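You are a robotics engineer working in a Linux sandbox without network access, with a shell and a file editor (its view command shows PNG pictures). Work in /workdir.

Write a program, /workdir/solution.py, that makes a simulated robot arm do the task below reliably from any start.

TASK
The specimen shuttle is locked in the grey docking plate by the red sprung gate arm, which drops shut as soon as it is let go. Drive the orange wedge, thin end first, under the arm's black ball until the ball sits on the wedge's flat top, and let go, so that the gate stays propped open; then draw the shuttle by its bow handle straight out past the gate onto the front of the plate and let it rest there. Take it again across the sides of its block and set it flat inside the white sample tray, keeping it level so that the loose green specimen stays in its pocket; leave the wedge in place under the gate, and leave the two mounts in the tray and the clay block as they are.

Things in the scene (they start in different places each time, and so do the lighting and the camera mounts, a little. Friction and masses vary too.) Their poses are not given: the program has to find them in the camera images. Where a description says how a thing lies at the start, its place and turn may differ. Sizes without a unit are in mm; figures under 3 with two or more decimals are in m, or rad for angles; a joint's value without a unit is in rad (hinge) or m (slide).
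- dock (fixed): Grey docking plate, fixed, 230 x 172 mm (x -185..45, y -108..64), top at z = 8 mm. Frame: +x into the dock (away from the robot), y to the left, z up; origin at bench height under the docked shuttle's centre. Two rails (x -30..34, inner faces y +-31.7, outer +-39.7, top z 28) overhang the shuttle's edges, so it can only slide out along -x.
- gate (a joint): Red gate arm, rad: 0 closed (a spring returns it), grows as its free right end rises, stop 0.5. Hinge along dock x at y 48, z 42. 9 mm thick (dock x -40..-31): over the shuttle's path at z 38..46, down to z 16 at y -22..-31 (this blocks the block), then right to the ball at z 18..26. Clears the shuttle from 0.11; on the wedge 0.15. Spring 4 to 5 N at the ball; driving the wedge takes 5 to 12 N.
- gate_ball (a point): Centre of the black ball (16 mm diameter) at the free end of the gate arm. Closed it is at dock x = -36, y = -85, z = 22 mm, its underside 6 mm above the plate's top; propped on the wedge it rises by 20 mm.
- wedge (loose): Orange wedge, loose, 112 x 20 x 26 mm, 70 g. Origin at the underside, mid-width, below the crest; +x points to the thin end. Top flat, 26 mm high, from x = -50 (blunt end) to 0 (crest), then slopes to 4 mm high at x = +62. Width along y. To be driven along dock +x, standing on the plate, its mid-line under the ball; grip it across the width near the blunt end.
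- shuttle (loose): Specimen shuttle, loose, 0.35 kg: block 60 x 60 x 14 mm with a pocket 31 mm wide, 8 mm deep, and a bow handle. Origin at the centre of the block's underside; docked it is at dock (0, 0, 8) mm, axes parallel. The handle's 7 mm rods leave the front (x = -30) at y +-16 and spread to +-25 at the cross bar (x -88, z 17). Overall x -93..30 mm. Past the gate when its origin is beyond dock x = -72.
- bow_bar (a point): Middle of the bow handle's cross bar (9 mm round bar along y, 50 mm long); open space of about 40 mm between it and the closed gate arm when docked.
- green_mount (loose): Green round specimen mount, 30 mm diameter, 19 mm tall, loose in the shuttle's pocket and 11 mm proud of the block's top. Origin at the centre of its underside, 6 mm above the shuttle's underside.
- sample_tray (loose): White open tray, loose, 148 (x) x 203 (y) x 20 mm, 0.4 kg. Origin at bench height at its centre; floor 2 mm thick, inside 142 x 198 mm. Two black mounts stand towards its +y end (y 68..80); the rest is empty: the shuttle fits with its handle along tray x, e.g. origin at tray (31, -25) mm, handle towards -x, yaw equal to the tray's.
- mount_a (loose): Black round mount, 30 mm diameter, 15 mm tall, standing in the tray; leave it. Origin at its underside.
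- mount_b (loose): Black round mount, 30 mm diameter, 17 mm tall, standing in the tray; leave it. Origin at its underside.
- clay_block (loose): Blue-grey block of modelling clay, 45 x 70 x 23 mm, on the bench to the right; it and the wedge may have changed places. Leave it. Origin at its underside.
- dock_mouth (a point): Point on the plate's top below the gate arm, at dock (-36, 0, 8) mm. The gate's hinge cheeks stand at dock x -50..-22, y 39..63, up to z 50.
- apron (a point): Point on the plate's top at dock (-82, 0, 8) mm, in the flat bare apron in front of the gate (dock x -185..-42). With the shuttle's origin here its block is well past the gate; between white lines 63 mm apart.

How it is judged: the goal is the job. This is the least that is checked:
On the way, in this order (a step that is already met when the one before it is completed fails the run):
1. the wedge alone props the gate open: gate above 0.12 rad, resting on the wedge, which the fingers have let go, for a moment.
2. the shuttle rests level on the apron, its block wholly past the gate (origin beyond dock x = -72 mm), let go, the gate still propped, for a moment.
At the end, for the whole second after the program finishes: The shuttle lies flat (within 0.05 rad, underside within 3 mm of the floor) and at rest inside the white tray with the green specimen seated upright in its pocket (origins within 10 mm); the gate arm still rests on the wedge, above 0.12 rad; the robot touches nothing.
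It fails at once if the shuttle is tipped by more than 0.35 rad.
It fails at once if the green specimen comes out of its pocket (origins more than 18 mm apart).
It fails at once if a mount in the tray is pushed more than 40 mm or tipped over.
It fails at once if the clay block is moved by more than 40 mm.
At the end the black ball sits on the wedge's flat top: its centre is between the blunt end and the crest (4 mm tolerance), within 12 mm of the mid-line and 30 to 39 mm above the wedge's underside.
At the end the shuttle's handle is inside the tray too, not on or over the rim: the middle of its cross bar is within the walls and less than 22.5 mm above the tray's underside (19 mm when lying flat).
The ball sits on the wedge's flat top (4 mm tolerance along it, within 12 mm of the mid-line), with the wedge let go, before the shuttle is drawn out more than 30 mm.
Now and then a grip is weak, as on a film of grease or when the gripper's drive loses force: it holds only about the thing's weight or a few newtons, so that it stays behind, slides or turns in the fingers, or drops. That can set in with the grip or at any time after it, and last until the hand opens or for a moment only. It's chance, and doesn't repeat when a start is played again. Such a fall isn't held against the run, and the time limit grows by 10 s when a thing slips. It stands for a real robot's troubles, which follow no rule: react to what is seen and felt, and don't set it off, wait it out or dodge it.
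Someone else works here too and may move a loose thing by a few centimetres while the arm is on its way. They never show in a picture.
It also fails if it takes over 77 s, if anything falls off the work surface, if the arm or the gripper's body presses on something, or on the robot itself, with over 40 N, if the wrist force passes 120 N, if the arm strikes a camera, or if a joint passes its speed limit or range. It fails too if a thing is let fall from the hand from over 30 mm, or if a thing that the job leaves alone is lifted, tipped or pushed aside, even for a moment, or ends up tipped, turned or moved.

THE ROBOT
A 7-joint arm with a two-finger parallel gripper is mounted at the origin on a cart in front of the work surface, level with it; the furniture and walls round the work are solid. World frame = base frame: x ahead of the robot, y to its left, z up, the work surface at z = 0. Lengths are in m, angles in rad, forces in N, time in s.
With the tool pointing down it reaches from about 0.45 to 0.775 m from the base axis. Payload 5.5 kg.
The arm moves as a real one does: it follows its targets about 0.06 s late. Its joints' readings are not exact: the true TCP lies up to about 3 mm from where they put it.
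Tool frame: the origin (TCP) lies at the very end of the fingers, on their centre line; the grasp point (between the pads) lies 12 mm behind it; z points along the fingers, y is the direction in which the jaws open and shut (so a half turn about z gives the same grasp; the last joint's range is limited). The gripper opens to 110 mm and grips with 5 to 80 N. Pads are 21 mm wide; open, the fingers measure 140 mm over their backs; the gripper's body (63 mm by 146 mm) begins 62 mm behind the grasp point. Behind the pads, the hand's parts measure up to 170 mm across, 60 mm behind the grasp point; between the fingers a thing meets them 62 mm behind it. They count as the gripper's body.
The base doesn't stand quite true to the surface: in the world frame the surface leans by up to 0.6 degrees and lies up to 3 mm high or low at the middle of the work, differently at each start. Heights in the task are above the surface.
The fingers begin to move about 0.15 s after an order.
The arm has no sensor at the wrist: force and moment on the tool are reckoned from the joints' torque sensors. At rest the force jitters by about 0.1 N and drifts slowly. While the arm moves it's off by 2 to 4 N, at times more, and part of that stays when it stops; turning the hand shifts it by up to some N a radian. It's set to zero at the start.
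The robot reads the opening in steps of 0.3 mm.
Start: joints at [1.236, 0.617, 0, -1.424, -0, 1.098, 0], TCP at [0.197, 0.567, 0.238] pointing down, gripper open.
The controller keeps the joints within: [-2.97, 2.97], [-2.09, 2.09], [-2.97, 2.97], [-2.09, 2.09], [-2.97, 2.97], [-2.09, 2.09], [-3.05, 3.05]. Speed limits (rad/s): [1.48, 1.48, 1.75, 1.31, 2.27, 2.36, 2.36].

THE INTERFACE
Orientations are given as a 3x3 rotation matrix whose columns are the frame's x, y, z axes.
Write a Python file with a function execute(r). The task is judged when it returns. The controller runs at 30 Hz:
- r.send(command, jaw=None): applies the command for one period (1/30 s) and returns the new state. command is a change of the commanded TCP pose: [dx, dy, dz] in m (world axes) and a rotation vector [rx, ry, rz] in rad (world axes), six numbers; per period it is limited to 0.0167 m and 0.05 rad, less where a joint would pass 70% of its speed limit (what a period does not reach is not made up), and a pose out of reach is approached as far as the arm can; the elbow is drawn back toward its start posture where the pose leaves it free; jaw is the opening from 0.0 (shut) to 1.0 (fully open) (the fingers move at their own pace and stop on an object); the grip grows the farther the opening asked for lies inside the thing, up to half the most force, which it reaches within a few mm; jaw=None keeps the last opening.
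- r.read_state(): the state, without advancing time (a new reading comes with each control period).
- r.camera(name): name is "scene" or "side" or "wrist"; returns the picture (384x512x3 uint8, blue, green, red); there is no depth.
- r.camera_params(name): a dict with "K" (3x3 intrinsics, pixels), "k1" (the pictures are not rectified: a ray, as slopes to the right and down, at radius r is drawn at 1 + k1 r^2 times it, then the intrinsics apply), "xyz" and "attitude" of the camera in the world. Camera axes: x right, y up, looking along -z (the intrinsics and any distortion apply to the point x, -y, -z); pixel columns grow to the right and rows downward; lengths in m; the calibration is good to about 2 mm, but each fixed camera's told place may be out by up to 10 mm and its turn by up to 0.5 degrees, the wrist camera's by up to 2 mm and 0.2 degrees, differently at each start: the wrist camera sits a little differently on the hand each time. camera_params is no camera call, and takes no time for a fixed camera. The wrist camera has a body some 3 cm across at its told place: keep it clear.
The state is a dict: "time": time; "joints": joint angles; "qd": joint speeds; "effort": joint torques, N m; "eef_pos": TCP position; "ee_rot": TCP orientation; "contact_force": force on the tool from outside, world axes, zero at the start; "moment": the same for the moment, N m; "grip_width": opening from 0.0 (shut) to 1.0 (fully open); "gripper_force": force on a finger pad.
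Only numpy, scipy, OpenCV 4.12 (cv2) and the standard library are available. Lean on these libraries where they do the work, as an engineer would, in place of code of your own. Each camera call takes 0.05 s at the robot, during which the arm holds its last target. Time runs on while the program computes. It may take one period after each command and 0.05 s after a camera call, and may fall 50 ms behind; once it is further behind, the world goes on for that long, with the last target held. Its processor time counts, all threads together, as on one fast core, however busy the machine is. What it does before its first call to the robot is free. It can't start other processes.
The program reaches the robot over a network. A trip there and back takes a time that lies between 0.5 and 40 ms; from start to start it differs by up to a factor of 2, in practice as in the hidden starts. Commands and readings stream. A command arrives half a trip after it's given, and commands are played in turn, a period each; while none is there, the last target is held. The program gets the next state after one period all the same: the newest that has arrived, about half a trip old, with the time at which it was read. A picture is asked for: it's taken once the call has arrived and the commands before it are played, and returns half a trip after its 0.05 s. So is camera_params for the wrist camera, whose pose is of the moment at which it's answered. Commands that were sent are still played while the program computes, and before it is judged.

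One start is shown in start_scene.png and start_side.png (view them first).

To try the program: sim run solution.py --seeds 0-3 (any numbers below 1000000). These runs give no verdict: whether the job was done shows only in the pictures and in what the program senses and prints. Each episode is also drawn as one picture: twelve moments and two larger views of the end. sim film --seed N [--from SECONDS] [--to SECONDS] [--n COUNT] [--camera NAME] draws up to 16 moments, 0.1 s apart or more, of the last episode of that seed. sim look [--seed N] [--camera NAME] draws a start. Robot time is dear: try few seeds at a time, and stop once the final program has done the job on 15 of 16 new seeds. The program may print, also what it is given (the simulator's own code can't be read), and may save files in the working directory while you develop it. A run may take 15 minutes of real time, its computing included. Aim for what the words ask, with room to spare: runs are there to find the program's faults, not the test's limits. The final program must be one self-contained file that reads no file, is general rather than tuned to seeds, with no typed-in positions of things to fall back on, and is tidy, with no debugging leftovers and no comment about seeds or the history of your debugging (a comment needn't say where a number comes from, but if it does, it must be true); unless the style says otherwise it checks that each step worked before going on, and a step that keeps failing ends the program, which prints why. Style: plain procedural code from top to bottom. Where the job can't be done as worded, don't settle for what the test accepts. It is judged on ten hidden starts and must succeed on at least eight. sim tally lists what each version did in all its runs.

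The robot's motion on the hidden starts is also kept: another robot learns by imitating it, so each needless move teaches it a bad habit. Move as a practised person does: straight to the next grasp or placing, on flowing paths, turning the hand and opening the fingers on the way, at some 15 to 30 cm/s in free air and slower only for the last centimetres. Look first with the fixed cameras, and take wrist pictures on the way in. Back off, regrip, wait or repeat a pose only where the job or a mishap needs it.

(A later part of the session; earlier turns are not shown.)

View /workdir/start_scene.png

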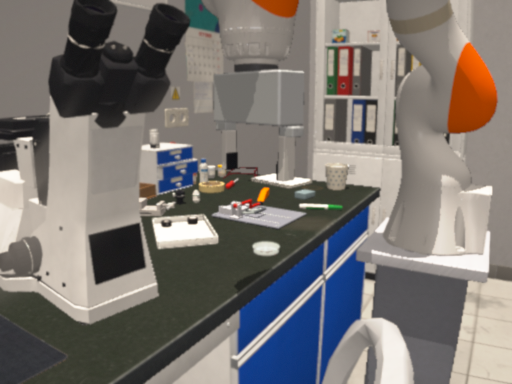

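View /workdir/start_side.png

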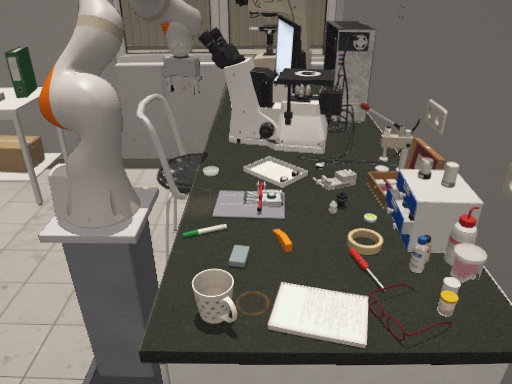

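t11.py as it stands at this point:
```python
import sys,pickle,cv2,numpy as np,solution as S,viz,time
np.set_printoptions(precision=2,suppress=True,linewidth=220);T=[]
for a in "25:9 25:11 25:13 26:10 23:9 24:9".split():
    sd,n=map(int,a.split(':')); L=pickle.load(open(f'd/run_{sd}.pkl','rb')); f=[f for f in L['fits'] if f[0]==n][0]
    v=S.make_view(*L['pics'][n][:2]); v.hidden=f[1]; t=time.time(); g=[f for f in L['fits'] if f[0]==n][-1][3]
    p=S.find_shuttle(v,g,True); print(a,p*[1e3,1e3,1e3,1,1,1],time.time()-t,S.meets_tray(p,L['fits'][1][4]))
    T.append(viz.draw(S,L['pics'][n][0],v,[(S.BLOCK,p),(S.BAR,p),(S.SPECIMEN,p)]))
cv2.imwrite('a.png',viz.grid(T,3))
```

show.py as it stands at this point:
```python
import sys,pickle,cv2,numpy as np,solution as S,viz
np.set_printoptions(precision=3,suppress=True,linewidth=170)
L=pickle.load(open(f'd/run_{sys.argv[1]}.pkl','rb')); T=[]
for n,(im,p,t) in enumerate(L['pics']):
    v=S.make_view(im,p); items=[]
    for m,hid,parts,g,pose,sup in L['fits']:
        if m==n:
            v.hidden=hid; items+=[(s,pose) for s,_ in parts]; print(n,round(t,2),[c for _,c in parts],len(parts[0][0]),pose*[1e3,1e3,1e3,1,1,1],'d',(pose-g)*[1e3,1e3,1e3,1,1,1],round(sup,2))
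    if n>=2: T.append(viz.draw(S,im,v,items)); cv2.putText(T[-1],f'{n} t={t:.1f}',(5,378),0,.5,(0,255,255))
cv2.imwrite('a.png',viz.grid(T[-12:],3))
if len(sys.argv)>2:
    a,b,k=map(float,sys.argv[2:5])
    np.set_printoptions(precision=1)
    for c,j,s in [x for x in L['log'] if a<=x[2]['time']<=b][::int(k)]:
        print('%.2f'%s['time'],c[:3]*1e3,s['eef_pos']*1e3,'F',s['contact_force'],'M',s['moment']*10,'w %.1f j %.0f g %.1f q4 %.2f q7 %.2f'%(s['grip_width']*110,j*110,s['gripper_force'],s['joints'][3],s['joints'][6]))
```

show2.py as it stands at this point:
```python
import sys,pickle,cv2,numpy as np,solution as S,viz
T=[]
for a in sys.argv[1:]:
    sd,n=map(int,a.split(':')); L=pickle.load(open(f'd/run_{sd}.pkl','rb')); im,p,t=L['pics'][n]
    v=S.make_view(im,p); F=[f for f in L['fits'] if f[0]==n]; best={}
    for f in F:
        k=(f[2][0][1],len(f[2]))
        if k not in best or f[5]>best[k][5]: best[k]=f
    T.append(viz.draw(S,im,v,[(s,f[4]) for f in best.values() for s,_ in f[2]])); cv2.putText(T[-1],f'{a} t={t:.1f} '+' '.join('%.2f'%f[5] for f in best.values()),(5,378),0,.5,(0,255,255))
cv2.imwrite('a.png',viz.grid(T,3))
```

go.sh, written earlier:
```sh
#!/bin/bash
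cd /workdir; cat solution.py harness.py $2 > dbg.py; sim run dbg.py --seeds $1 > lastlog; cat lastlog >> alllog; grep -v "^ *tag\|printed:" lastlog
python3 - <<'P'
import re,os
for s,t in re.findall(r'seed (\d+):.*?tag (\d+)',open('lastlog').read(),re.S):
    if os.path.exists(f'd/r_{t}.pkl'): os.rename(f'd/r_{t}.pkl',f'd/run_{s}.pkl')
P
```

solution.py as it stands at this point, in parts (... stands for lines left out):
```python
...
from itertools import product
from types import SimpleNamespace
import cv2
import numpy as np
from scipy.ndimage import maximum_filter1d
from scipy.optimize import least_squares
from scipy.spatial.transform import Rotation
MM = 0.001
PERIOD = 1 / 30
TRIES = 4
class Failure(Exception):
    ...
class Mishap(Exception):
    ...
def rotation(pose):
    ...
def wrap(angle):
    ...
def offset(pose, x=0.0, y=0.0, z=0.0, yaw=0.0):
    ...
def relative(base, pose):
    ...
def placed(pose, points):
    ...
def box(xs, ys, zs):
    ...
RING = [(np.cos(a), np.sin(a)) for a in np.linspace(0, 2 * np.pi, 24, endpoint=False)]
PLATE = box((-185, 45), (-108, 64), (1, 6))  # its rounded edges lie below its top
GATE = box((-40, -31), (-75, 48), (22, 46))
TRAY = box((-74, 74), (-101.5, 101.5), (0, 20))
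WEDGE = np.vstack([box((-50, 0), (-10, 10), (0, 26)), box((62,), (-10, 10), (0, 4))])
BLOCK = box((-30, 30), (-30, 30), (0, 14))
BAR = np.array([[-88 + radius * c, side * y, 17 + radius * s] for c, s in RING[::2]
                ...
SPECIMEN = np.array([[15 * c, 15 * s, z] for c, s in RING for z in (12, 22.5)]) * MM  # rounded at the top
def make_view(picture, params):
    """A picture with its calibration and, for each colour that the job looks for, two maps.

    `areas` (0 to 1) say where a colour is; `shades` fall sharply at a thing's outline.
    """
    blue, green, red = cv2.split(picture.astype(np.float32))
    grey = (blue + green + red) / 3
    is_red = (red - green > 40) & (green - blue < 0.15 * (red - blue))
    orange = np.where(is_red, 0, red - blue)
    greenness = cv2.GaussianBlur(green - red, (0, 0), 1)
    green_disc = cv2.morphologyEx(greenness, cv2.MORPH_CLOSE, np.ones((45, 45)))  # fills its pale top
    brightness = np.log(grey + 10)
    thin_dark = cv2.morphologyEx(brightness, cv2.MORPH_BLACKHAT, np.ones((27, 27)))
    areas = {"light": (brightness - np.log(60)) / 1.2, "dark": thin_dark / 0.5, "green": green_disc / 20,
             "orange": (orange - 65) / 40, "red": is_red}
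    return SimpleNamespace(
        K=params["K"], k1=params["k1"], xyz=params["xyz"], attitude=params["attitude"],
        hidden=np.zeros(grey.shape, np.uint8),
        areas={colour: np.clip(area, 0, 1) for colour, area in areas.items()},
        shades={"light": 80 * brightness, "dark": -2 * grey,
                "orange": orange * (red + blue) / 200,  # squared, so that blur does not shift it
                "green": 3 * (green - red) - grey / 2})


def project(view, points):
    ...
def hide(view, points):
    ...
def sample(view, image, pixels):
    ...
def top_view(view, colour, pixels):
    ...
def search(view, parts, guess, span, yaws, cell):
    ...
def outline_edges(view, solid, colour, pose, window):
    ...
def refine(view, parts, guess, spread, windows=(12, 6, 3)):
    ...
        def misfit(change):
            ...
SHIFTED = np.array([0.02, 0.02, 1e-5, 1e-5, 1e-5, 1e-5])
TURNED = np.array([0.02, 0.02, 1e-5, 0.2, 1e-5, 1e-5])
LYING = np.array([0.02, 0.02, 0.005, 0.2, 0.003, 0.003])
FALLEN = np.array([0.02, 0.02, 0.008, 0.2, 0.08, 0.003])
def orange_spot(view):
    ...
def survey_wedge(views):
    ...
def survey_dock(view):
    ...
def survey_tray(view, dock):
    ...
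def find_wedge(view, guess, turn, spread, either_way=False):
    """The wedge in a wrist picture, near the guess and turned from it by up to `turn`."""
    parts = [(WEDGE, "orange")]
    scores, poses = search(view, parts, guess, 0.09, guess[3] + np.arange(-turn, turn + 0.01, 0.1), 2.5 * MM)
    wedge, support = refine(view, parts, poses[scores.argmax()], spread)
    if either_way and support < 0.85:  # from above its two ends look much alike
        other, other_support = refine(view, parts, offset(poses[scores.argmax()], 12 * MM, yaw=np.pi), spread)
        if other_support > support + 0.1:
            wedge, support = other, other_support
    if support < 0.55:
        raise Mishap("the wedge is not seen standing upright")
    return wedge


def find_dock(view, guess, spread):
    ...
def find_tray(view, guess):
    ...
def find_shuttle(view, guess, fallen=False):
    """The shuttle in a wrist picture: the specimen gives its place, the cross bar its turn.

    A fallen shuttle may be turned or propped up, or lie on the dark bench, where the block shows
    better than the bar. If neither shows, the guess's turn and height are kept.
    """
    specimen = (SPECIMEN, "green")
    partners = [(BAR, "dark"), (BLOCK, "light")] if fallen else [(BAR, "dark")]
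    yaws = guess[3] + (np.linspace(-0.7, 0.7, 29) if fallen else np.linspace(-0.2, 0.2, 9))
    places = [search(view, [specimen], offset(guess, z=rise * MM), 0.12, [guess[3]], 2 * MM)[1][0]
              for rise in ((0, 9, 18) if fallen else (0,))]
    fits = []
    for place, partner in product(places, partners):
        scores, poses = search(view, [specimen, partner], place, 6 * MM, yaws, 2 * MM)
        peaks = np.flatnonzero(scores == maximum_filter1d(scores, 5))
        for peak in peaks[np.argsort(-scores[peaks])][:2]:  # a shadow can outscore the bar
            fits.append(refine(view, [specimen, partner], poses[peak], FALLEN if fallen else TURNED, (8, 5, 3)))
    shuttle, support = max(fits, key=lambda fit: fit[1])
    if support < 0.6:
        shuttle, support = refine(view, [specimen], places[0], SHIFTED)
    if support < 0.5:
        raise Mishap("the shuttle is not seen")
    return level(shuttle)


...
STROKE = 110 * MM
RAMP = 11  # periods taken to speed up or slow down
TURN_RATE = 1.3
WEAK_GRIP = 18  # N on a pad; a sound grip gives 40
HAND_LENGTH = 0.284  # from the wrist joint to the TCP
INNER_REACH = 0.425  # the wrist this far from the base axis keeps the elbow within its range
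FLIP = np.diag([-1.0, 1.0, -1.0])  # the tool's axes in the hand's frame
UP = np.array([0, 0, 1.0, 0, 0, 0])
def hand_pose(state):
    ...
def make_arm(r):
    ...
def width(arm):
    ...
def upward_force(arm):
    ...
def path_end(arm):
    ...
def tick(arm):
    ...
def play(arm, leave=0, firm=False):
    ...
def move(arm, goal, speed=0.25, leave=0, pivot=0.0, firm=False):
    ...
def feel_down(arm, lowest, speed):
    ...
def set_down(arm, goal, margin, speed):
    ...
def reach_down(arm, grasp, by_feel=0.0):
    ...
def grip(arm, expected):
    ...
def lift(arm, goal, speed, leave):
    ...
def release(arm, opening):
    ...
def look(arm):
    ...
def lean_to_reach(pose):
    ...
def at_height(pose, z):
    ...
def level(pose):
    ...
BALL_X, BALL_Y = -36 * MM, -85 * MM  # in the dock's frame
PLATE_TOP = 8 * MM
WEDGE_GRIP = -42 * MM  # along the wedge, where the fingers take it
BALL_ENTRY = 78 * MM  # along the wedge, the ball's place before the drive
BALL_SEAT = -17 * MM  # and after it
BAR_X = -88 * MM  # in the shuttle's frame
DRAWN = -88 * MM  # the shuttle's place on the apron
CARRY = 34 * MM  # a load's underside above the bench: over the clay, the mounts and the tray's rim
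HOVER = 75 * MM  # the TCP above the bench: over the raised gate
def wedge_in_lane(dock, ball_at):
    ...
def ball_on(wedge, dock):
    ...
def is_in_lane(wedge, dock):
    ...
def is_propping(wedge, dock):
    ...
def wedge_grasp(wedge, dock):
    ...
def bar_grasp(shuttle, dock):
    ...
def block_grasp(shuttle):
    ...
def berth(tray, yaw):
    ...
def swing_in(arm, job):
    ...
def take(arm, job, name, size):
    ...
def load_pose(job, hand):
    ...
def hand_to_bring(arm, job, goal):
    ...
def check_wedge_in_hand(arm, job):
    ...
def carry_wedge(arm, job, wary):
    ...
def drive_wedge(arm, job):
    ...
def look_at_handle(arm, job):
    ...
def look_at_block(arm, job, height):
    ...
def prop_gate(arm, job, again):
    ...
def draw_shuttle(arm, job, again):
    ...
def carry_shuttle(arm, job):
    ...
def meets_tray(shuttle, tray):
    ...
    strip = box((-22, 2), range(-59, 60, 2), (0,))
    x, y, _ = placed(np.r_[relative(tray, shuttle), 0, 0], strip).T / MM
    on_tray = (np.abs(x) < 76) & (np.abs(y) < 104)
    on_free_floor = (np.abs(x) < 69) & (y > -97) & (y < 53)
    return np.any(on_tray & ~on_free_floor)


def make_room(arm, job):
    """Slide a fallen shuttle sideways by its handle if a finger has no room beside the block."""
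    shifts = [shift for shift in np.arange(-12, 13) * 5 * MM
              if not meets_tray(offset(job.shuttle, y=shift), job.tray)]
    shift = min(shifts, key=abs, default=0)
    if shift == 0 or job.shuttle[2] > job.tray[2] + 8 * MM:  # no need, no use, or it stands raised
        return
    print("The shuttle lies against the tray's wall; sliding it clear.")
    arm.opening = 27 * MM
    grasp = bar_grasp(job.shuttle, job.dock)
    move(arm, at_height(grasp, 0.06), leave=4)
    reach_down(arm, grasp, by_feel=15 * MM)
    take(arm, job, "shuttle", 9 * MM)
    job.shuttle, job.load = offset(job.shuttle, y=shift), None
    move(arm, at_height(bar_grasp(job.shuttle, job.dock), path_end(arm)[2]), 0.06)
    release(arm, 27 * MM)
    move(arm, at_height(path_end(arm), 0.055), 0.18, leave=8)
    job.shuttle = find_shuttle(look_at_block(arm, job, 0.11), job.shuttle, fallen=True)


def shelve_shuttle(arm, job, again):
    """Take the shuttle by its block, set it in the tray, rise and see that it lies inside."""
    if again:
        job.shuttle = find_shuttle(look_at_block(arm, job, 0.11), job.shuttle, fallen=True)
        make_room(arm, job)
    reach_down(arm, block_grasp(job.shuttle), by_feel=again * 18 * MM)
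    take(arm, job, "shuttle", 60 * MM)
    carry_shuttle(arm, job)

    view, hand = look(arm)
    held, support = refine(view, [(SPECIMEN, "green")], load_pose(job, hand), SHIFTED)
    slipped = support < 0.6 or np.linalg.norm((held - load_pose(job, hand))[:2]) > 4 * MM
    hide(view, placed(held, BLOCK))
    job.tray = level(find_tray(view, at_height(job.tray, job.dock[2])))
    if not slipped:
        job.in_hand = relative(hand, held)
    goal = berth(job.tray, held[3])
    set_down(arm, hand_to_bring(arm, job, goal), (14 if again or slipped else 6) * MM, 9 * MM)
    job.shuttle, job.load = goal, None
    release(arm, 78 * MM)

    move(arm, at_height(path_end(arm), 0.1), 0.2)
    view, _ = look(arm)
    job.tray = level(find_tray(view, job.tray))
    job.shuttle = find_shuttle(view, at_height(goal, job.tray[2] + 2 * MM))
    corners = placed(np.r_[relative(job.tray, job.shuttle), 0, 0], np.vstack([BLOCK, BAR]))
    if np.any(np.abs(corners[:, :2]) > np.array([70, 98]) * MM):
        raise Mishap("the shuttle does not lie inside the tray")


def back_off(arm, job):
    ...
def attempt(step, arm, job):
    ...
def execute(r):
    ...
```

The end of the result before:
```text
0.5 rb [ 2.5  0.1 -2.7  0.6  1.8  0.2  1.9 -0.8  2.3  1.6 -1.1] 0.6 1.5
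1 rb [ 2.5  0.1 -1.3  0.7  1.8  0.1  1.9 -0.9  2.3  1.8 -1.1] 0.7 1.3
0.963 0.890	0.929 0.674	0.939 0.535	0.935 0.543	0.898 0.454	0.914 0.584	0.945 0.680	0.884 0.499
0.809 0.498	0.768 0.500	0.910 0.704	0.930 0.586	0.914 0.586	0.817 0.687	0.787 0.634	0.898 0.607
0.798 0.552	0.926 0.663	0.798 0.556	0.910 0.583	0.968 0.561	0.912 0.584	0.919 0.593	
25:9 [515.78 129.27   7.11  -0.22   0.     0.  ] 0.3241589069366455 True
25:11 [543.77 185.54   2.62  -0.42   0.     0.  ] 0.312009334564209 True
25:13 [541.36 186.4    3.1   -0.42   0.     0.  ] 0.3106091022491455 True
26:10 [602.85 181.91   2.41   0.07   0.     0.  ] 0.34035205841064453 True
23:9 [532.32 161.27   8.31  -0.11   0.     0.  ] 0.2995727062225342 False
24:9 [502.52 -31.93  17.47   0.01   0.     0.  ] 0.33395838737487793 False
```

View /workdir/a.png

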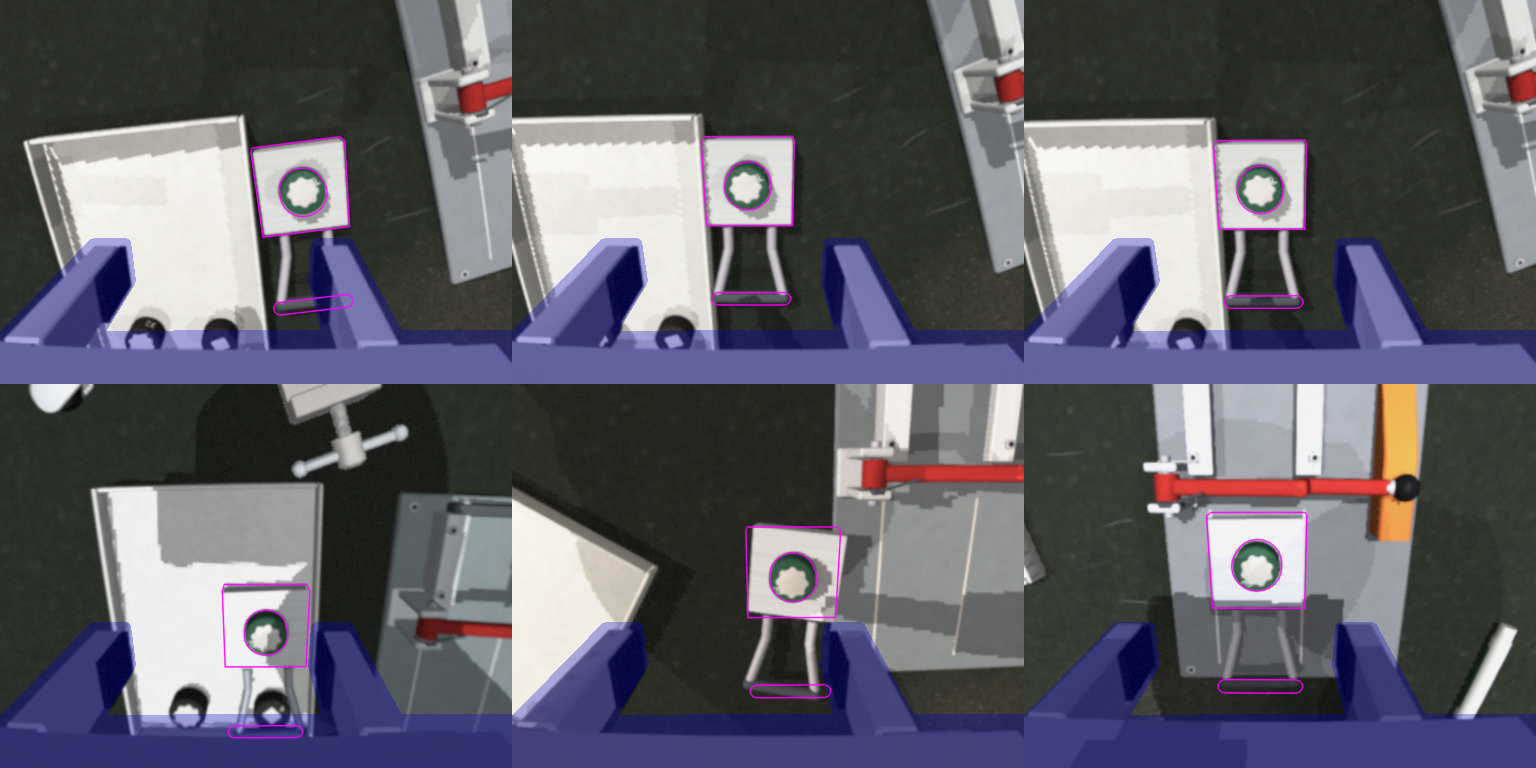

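```bash
cd /workdir; python3 - <<'E'
s=open('solution.py').read()
def rep(a,b):
    global s
    assert s.count(a)==1,(s.count(a),a); s=s.replace(a,b)
rep('''"dark": -2 * grey,
                "orange": orange * (red + blue) / 200,  # squared, so that blur does not shift it
''','''"dark": -2 * grey, "orange": orange,
''')
rep('(BLOCK, "light")]','(BLOCK_TOP, "light")]')
rep("BAR = np","BLOCK_TOP = box((-30, 30), (-30, 30), (13.5,))\nBAR = np")
rep("if either_way and support < 0.85:","if either_way:")
rep("other_support > support + 0.1:","other_support > support + 0.05:")
rep("job.tray[2] + 8 * MM:","job.tray[2] + 12 * MM:")
rep('''        make_room(arm, job)
    reach_down(arm, block_grasp(job.shuttle), by_feel=again * 18 * MM)
''','''        make_room(arm, job)
        reach_down(arm, block_grasp(job.shuttle), by_feel=14 * MM)
        feel_down(arm, job.dock[2] - 5 * MM, 9 * MM)  # its height is not seen well enough
        job.shuttle[2] = path_end(arm)[2]
        move(arm, block_grasp(job.shuttle), leave=2)
    else:
        reach_down(arm, block_grasp(job.shuttle))
''')
open('solution.py','w').write(s)
E
python3 t11.py
cat > f_weak.py <<'E'
# report a weak pad force once in each of: wedge lift, drive, shuttle lift
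_F=dict(seen=set())
_send=_Wrap.send
def _send2(s,c,jaw=None):
    st=_send(s,c,jaw); j=round(jaw*110)
    key=None
    if st['gripper_force']>30:
        if c[2]>.0015 and j in (16,56): key=('lift',j)
        if j==16 and c[0]>.002 and abs(c[2])<1e-4 and st['eef_pos'][2]<.03:
            _F['n']=_F.get('n',0)+1
            if _F['n']==12: key='drive'
    if key and key not in _F['seen']:
        _F['seen'].add(key); st=dict(st,gripper_force=8.)
    return st
_Wrap.send=_send2
E
./go.sh 26 f_weak.py; (echo _AT=22; cat f_sh.py) > f1.py; ./go.sh 25 f1.py;  (echo _AT=30; cat f_sh.py) > f1.py; ./go.sh 20-21 f1.py
```

```text
25:9 [517.24 129.24  10.67  -0.23   0.     0.  ] 0.3220527172088623 True
25:11 [548.37 183.49  16.99  -0.42   0.     0.  ] 0.3161966800689697 True
25:13 [542.36 185.94   4.44  -0.42   0.     0.  ] 0.31243324279785156 True
26:10 [602.85 181.91   2.41   0.07   0.     0.  ] 0.34963130950927734 True
23:9 [532.32 161.27   8.31  -0.11   0.     0.  ] 0.3230130672454834 False
24:9 [501.84 -31.78  16.     0.01   0.     0.  ] 0.30538392066955566 False
seed 26: ran (28.07 s, 0.28 s of it while the program computed)
  peaks (forces smoothed over 0.04 s; joint_speed as a share of its limit): {'wrist_N': 17.27, 'joint_speed': 0.57}
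    The grip gave way; gripping again.
    The grip gave way; gripping again.
    Done: the gate is propped and the shuttle lies in the tray.
seed 26 drawn, picture: /workdir/pics/film_60_26.png
1 run
seed 25: ran (43.15 s, 1.35 s of it while the program computed)
  peaks (forces smoothed over 0.04 s; joint_speed as a share of its limit): {'wrist_N': 32.56, 'joint_speed': 0.51}
    shelve_shuttle: the fingers lost their hold.
    shelve_shuttle: the fingers closed to 62 mm, not 60 mm.
    shelve_shuttle: the fingers closed to 62 mm, not 60 mm.
    shelve_shuttle: the fingers closed to 62 mm, not 60 mm.
    Stopped: shelve_shuttle failed 4 times.
seed 25 drawn, picture: /workdir/pics/film_61_25.png
1 run
seed 20: ran (47.44 s, 1.52 s of it while the program computed)
  peaks (forces smoothed over 0.04 s; joint_speed as a share of its limit): {'wrist_N': 29.52, 'joint_speed': 0.49}; upsets: ['wedge was moved 26 mm at 3.3 s']
    shelve_shuttle: the fingers lost their hold.
    The shuttle lies against the tray's wall; sliding it clear.
    shelve_shuttle: the fingers lost their hold.
    Done: the gate is propped and the shuttle lies in the tray.
seed 21: ran (42.14 s, 1.41 s of it while the program computed)
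  peaks (forces smoothed over 0.04 s; joint_speed as a share of its limit): {'wrist_N': 17.46, 'joint_speed': 0.51}
    shelve_shuttle: the fingers lost their hold.
    The shuttle lies against the tray's wall; sliding it clear.
    shelve_shuttle: the fingers closed to 5 mm, not 9 mm.
    The shuttle lies against the tray's wall; sliding it clear.
    shelve_shuttle: the fingers closed to 5 mm, not 9 mm.
    The shuttle lies against the tray's wall; sliding it clear.
    shelve_shuttle: the fingers closed to 5 mm, not 9 mm.
    Stopped: shelve_shuttle failed 4 times.
seed 20 drawn, picture: /workdir/pics/film_63_20.png
seed 21 drawn, picture: /workdir/pics/film_63_21.png
2 run
```

```bash
cd /workdir; python3 show.py 26 9.5 13 4 | grep " F "| cut -c1-125; python3 show.py 21 22 28 8 | grep " F "| cut -c1-125;python3 show2.py 21:9 21:10 21:11 20:9 20:10 20:11
```

View /workdir/a.png

```text
9.50 [2.7 7.1 0. ] [ 484.3 -138.6   49.3] F [-0.6  1.3 -4. ] M [-4.8  5.7  2.8] w 19.3 j 15 g 39.9 q4 -1.82 q7 -0.84
9.63 [2.8 7.1 0. ] [ 494.9 -110.1   49.3] F [ 1.1  0.  -2.5] M [-2.8  2.7 -1.7] w 19.3 j 15 g 39.9 q4 -1.81 q7 -0.69
9.77 [1.7 4.2 0. ] [505.8 -82.2  49.3] F [-0.2  2.2 -3.3] M [-2.2  5.2  1.6] w 19.3 j 15 g 39.9 q4 -1.79 q7 -0.54
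9.98 [ 0.1  0.4 -0.4] [513.  -64.3  49.3] F [-0.1 -0.8 -2.3] M [-2.4  3.4 -0.4] w 19.3 j 15 g 39.9 q4 -1.78 q7 -0.44
10.12 [-0.2  0.2 -2.4] [513.9 -61.9  47.3] F [-0.6  0.2 -0.6] M [-1.2  2.8  0.9] w 19.3 j 15 g 39.9 q4 -1.77 q7 -0.42
10.25 [-0.2  0.2 -2.4] [513.2 -61.4  38.4] F [ 0.3 -0.1 -1.9] M [-1.2  2.1 -0.5] w 19.3 j 15 g 39.9 q4 -1.77 q7 -0.41
10.38 [-0.   0.  -0.4] [512.3 -60.8  28.9] F [-1.3  1.4 -1.9] M [0.8 0.6 3.8] w 19.3 j 15 g 39.9 q4 -1.77 q7 -0.40
10.52 [ 0.   0.  -0.2] [512.1 -60.7  26.2] F [-0.2  2.1 -1.8] M [-0.1  2.2  3.9] w 19.3 j 15 g 39.9 q4 -1.77 q7 -0.39
10.65 [ 0.   0.  -0.2] [512.2 -60.7  25.6] F [ 0.7  2.5 -1.3] M [0.5 1.  3.6] w 19.3 j 15 g 39.9 q4 -1.77 q7 -0.38
10.78 [ 0.   0.  -0.2] [512.2 -60.7  24.8] F [ 0.3  2.7 -1.9] M [0.1 2.2 4.4] w 19.3 j 15 g 39.9 q4 -1.77 q7 -0.37
10.92 [ 0.   0.  -0.2] [512.2 -60.7  24.1] F [-0.2  2.3 -1.6] M [0.2 2.1 4.3] w 19.3 j 15 g 39.9 q4 -1.77 q7 -0.36
11.05 [ 0.   0.  -0.2] [512.2 -60.7  23.4] F [ 0.   2.7 -1.1] M [0.9 0.9 4.6] w 19.3 j 15 g 39.9 q4 -1.77 q7 -0.36
11.18 [ 0.   0.  -0.2] [512.2 -60.7  22.6] F [ 0.7  3.1 -1. ] M [1.2 0.4 4.6] w 19.3 j 15 g 39.9 q4 -1.77 q7 -0.35
11.32 [0. 0. 1.] [512.2 -60.6  22. ] F [-4.   3.9 17.3] M [ 2.1 10.6  3.7] w 19.3 j 15 g 40.0 q4 -1.77 q7 -0.34
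11.45 [0.1 0.  0. ] [512.3 -60.7  22.6] F [ 1.   2.1 -2.4] M [-1.1  3.3  2.7] w 19.3 j 15 g 39.9 q4 -1.77 q7 -0.33
11.58 [1.5 0.1 0. ] [513.  -60.6  22.6] F [ 0.   1.6 -2.3] M [-1.2  3.5  2. ] w 19.3 j 15 g 39.9 q4 -1.77 q7 -0.32
11.72 [2.6 0.1 0. ] [518.7 -60.3  22.6] F [-2.2  0.5 -1.9] M [-1.1  3.8  2.4] w 19.3 j 15 g 39.9 q4 -1.75 q7 -0.31
11.85 [2.6 0.1 0. ] [528.8 -59.8  22.6] F [ 0.  -0.1 -4.3] M [-3.9  6.9 -0.4] w 19.3 j 15 g 39.9 q4 -1.72 q7 -0.30
11.98 [2.6 0.1 0. ] [538.9 -59.2  22.5] F [-5.2 -0.5 -1.7] M [-2.5 13.7 -0.6] w 19.3 j 15 g 40.0 q4 -1.69 q7 -0.29
12.12 [2.6 0.1 0. ] [549.4 -58.6  22.4] F [-5.9  1.2 -2.8] M [-2.1 14.5  2.9] w 19.3 j 15 g 40.0 q4 -1.65 q7 -0.28
12.25 [2.6 0.1 0. ] [559.9 -58.   22.4] F [-4.7  0.6 -4.2] M [-3.1 15.2  0.5] w 19.3 j 15 g 40.0 q4 -1.62 q7 -0.26
12.38 [2.6 0.1 0. ] [570.4 -57.5  22.4] F [-5.3  2.1 -5.3] M [-2.3 15.7  4. ] w 19.3 j 15 g 40.0 q4 -1.58 q7 -0.25
12.52 [2.6 0.1 0. ] [580.9 -56.9  22.3] F [-6.  -0.1 -4.2] M [-1.5 12.9  1. ] w 19.3 j 15 g 40.0 q4 -1.55 q7 -0.24
12.65 [2.5 0.1 0. ] [591.7 -56.3  22.4] F [-1.3  0.6 -3.5] M [1.3 2.8 0.6] w 19.3 j 15 g 39.9 q4 -1.51 q7 -0.23
12.78 [1.1 0.1 0. ] [601.6 -55.8  22.4] F [-0.8  0.9 -4.4] M [0.6 1.1 2.5] w 19.3 j 15 g 39.9 q4 -1.48 q7 -0.22
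12.92 [0. 0. 0.] [606.3 -55.5  22.4] F [-2.3 -1.8 -6.3] M [-2.7  7.3 -2.2] w 19.3 j 15 g 39.9 q4 -1.46 q7 -0.22
22.27 [-0.   0.   1.8] [578.3 277.2 106.8] F [ 1.5 -2.2  0.1] M [ 2.2  1.5 -0.7] w 84.0 j 27 g 0.0 q4 -1.34 q7 0.68
22.54 [-2.8  0.7 -1.2] [572.9 278.5 107.7] F [ 2.4 -2.2  0.7] M [1.  0.6 0.4] w 48.6 j 27 g 0.0 q4 -1.36 q7 0.75
22.81 [-2.9  0.7 -1.3] [550.4 284.3  98. ] F [ 1.3 -2.5  2.4] M [-1.9 -0.2  0.8] w 27.2 j 27 g 0.0 q4 -1.43 q7 1.03
23.07 [-2.9  0.7 -1.3] [527.2 290.3  88. ] F [ 1.6 -1.8 -0.2] M [2.7 1.7 2.8] w 26.9 j 27 g 0.0 q4 -1.49 q7 1.33
23.34 [-2.9  0.7 -1.3] [503.9 296.2  78. ] F [-0.1 -2.2  1.1] M [0.2 0.5 1.1] w 26.9 j 27 g 0.0 q4 -1.56 q7 1.62
23.61 [-2.9  0.7 -1.2] [480.7 302.1  68. ] F [-0.3 -2.3 -0.3] M [ 3.3 -0.7  2.3] w 26.9 j 27 g 0.0 q4 -1.61 q7 1.91
23.88 [-0.2  0.  -0.7] [462.8 306.7  60.3] F [-2.7  0.5  1.1] M [-1.5  0.4 -2.6] w 26.9 j 27 g 0.0 q4 -1.65 q7 2.14
24.14 [ 0.   0.  -3.3] [462.1 307.   45.8] F [-0.4 -1.  -0.3] M [ 1.8 -1.3  0.8] w 26.9 j 27 g 0.0 q4 -1.65 q7 2.17
24.41 [ 0.   0.  -0.3] [461.9 306.8  27.5] F [-1.7 -0.2 -2.4] M [ 2.4 -4.1 -1.9] w 26.9 j 27 g 0.0 q4 -1.65 q7 2.18
24.68 [ 0.   0.  -0.3] [462.  306.9  25. ] F [-1.6 -0.6 -0.8] M [ 1.8 -2.8 -1.2] w 26.9 j 27 g 0.0 q4 -1.65 q7 2.20
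24.94 [ 0.   0.  -0.3] [462.  306.9  22.6] F [-1.1 -0.4 -1. ] M [ 1.8 -2.7 -0.9] w 26.9 j 27 g 0.0 q4 -1.65 q7 2.21
25.21 [ 0.   0.  -0.3] [462.  306.9  20.2] F [-0.6 -1.  -0.2] M [ 1.5 -1.   0.5] w 26.9 j 27 g 0.0 q4 -1.65 q7 2.23
25.48 [ 0.   0.  -0.3] [462.  306.9  17.8] F [-2.  -2.1 -0.5] M [ 3.  -2.9  0.3] w 26.9 j 27 g 0.0 q4 -1.65 q7 2.24
25.74 [ 0.   0.  -0.3] [462.  306.9  15.4] F [-1.9 -1.9 -0.4] M [ 2.6 -2.5  0.2] w 26.9 j 27 g 0.0 q4 -1.65 q7 2.25
26.01 [ 0.   0.  -0.3] [462.  306.9  13. ] F [-2.5 -1.3 -0.1] M [ 1.6 -2.8 -1.4] w 26.9 j 27 g 0.0 q4 -1.64 q7 2.26
26.27 [0. 0. 0.] [462.  306.9  12.3] F [-2.2 -1.2 -0.3] M [ 1.7 -2.8 -1.1] w 10.2 j 5 g 0.0 q4 -1.64 q7 2.27
26.54 [0. 0. 0.] [462.  306.9  12.3] F [-2.2 -1.3 -0.3] M [ 1.7 -2.8 -1. ] w 5.0 j 5 g 0.0 q4 -1.64 q7 2.28
26.81 [0.  0.  4.2] [461.8 306.8  18.2] F [-0.3 -0.6 -1.6] M [0.4 0.2 0.6] w 5.0 j 5 g 0.0 q4 -1.65 q7 2.29
27.07 [0.  0.  4.2] [462.  306.9  53.6] F [-2.7 -0.8  1.1] M [-0.1 -1.8 -2.3] w 5.0 j 5 g 0.0 q4 -1.65 q7 2.30
27.34 [ 1.1 -0.3  0.5] [462.8 306.8  75.2] F [-1.6 -2.6  0.1] M [ 3.6 -1.1  2.5] w 7.9 j 84 g 0.0 q4 -1.65 q7 2.30
27.61 [ 2.  -0.4  0.9] [474.8 304.   80.9] F [-1.1 -3.  -2. ] M [ 6.4 -3.   1.4] w 81.9 j 84 g 0.0 q4 -1.63 q7 2.09
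27.88 [ 2.  -0.4  0.9] [490.6 300.4  88.1] F [-1.4 -2.2  0.5] M [ 1.8 -1.2 -1.4] w 84.0 j 84 g 0.0 q4 -1.59 q7 1.80
```

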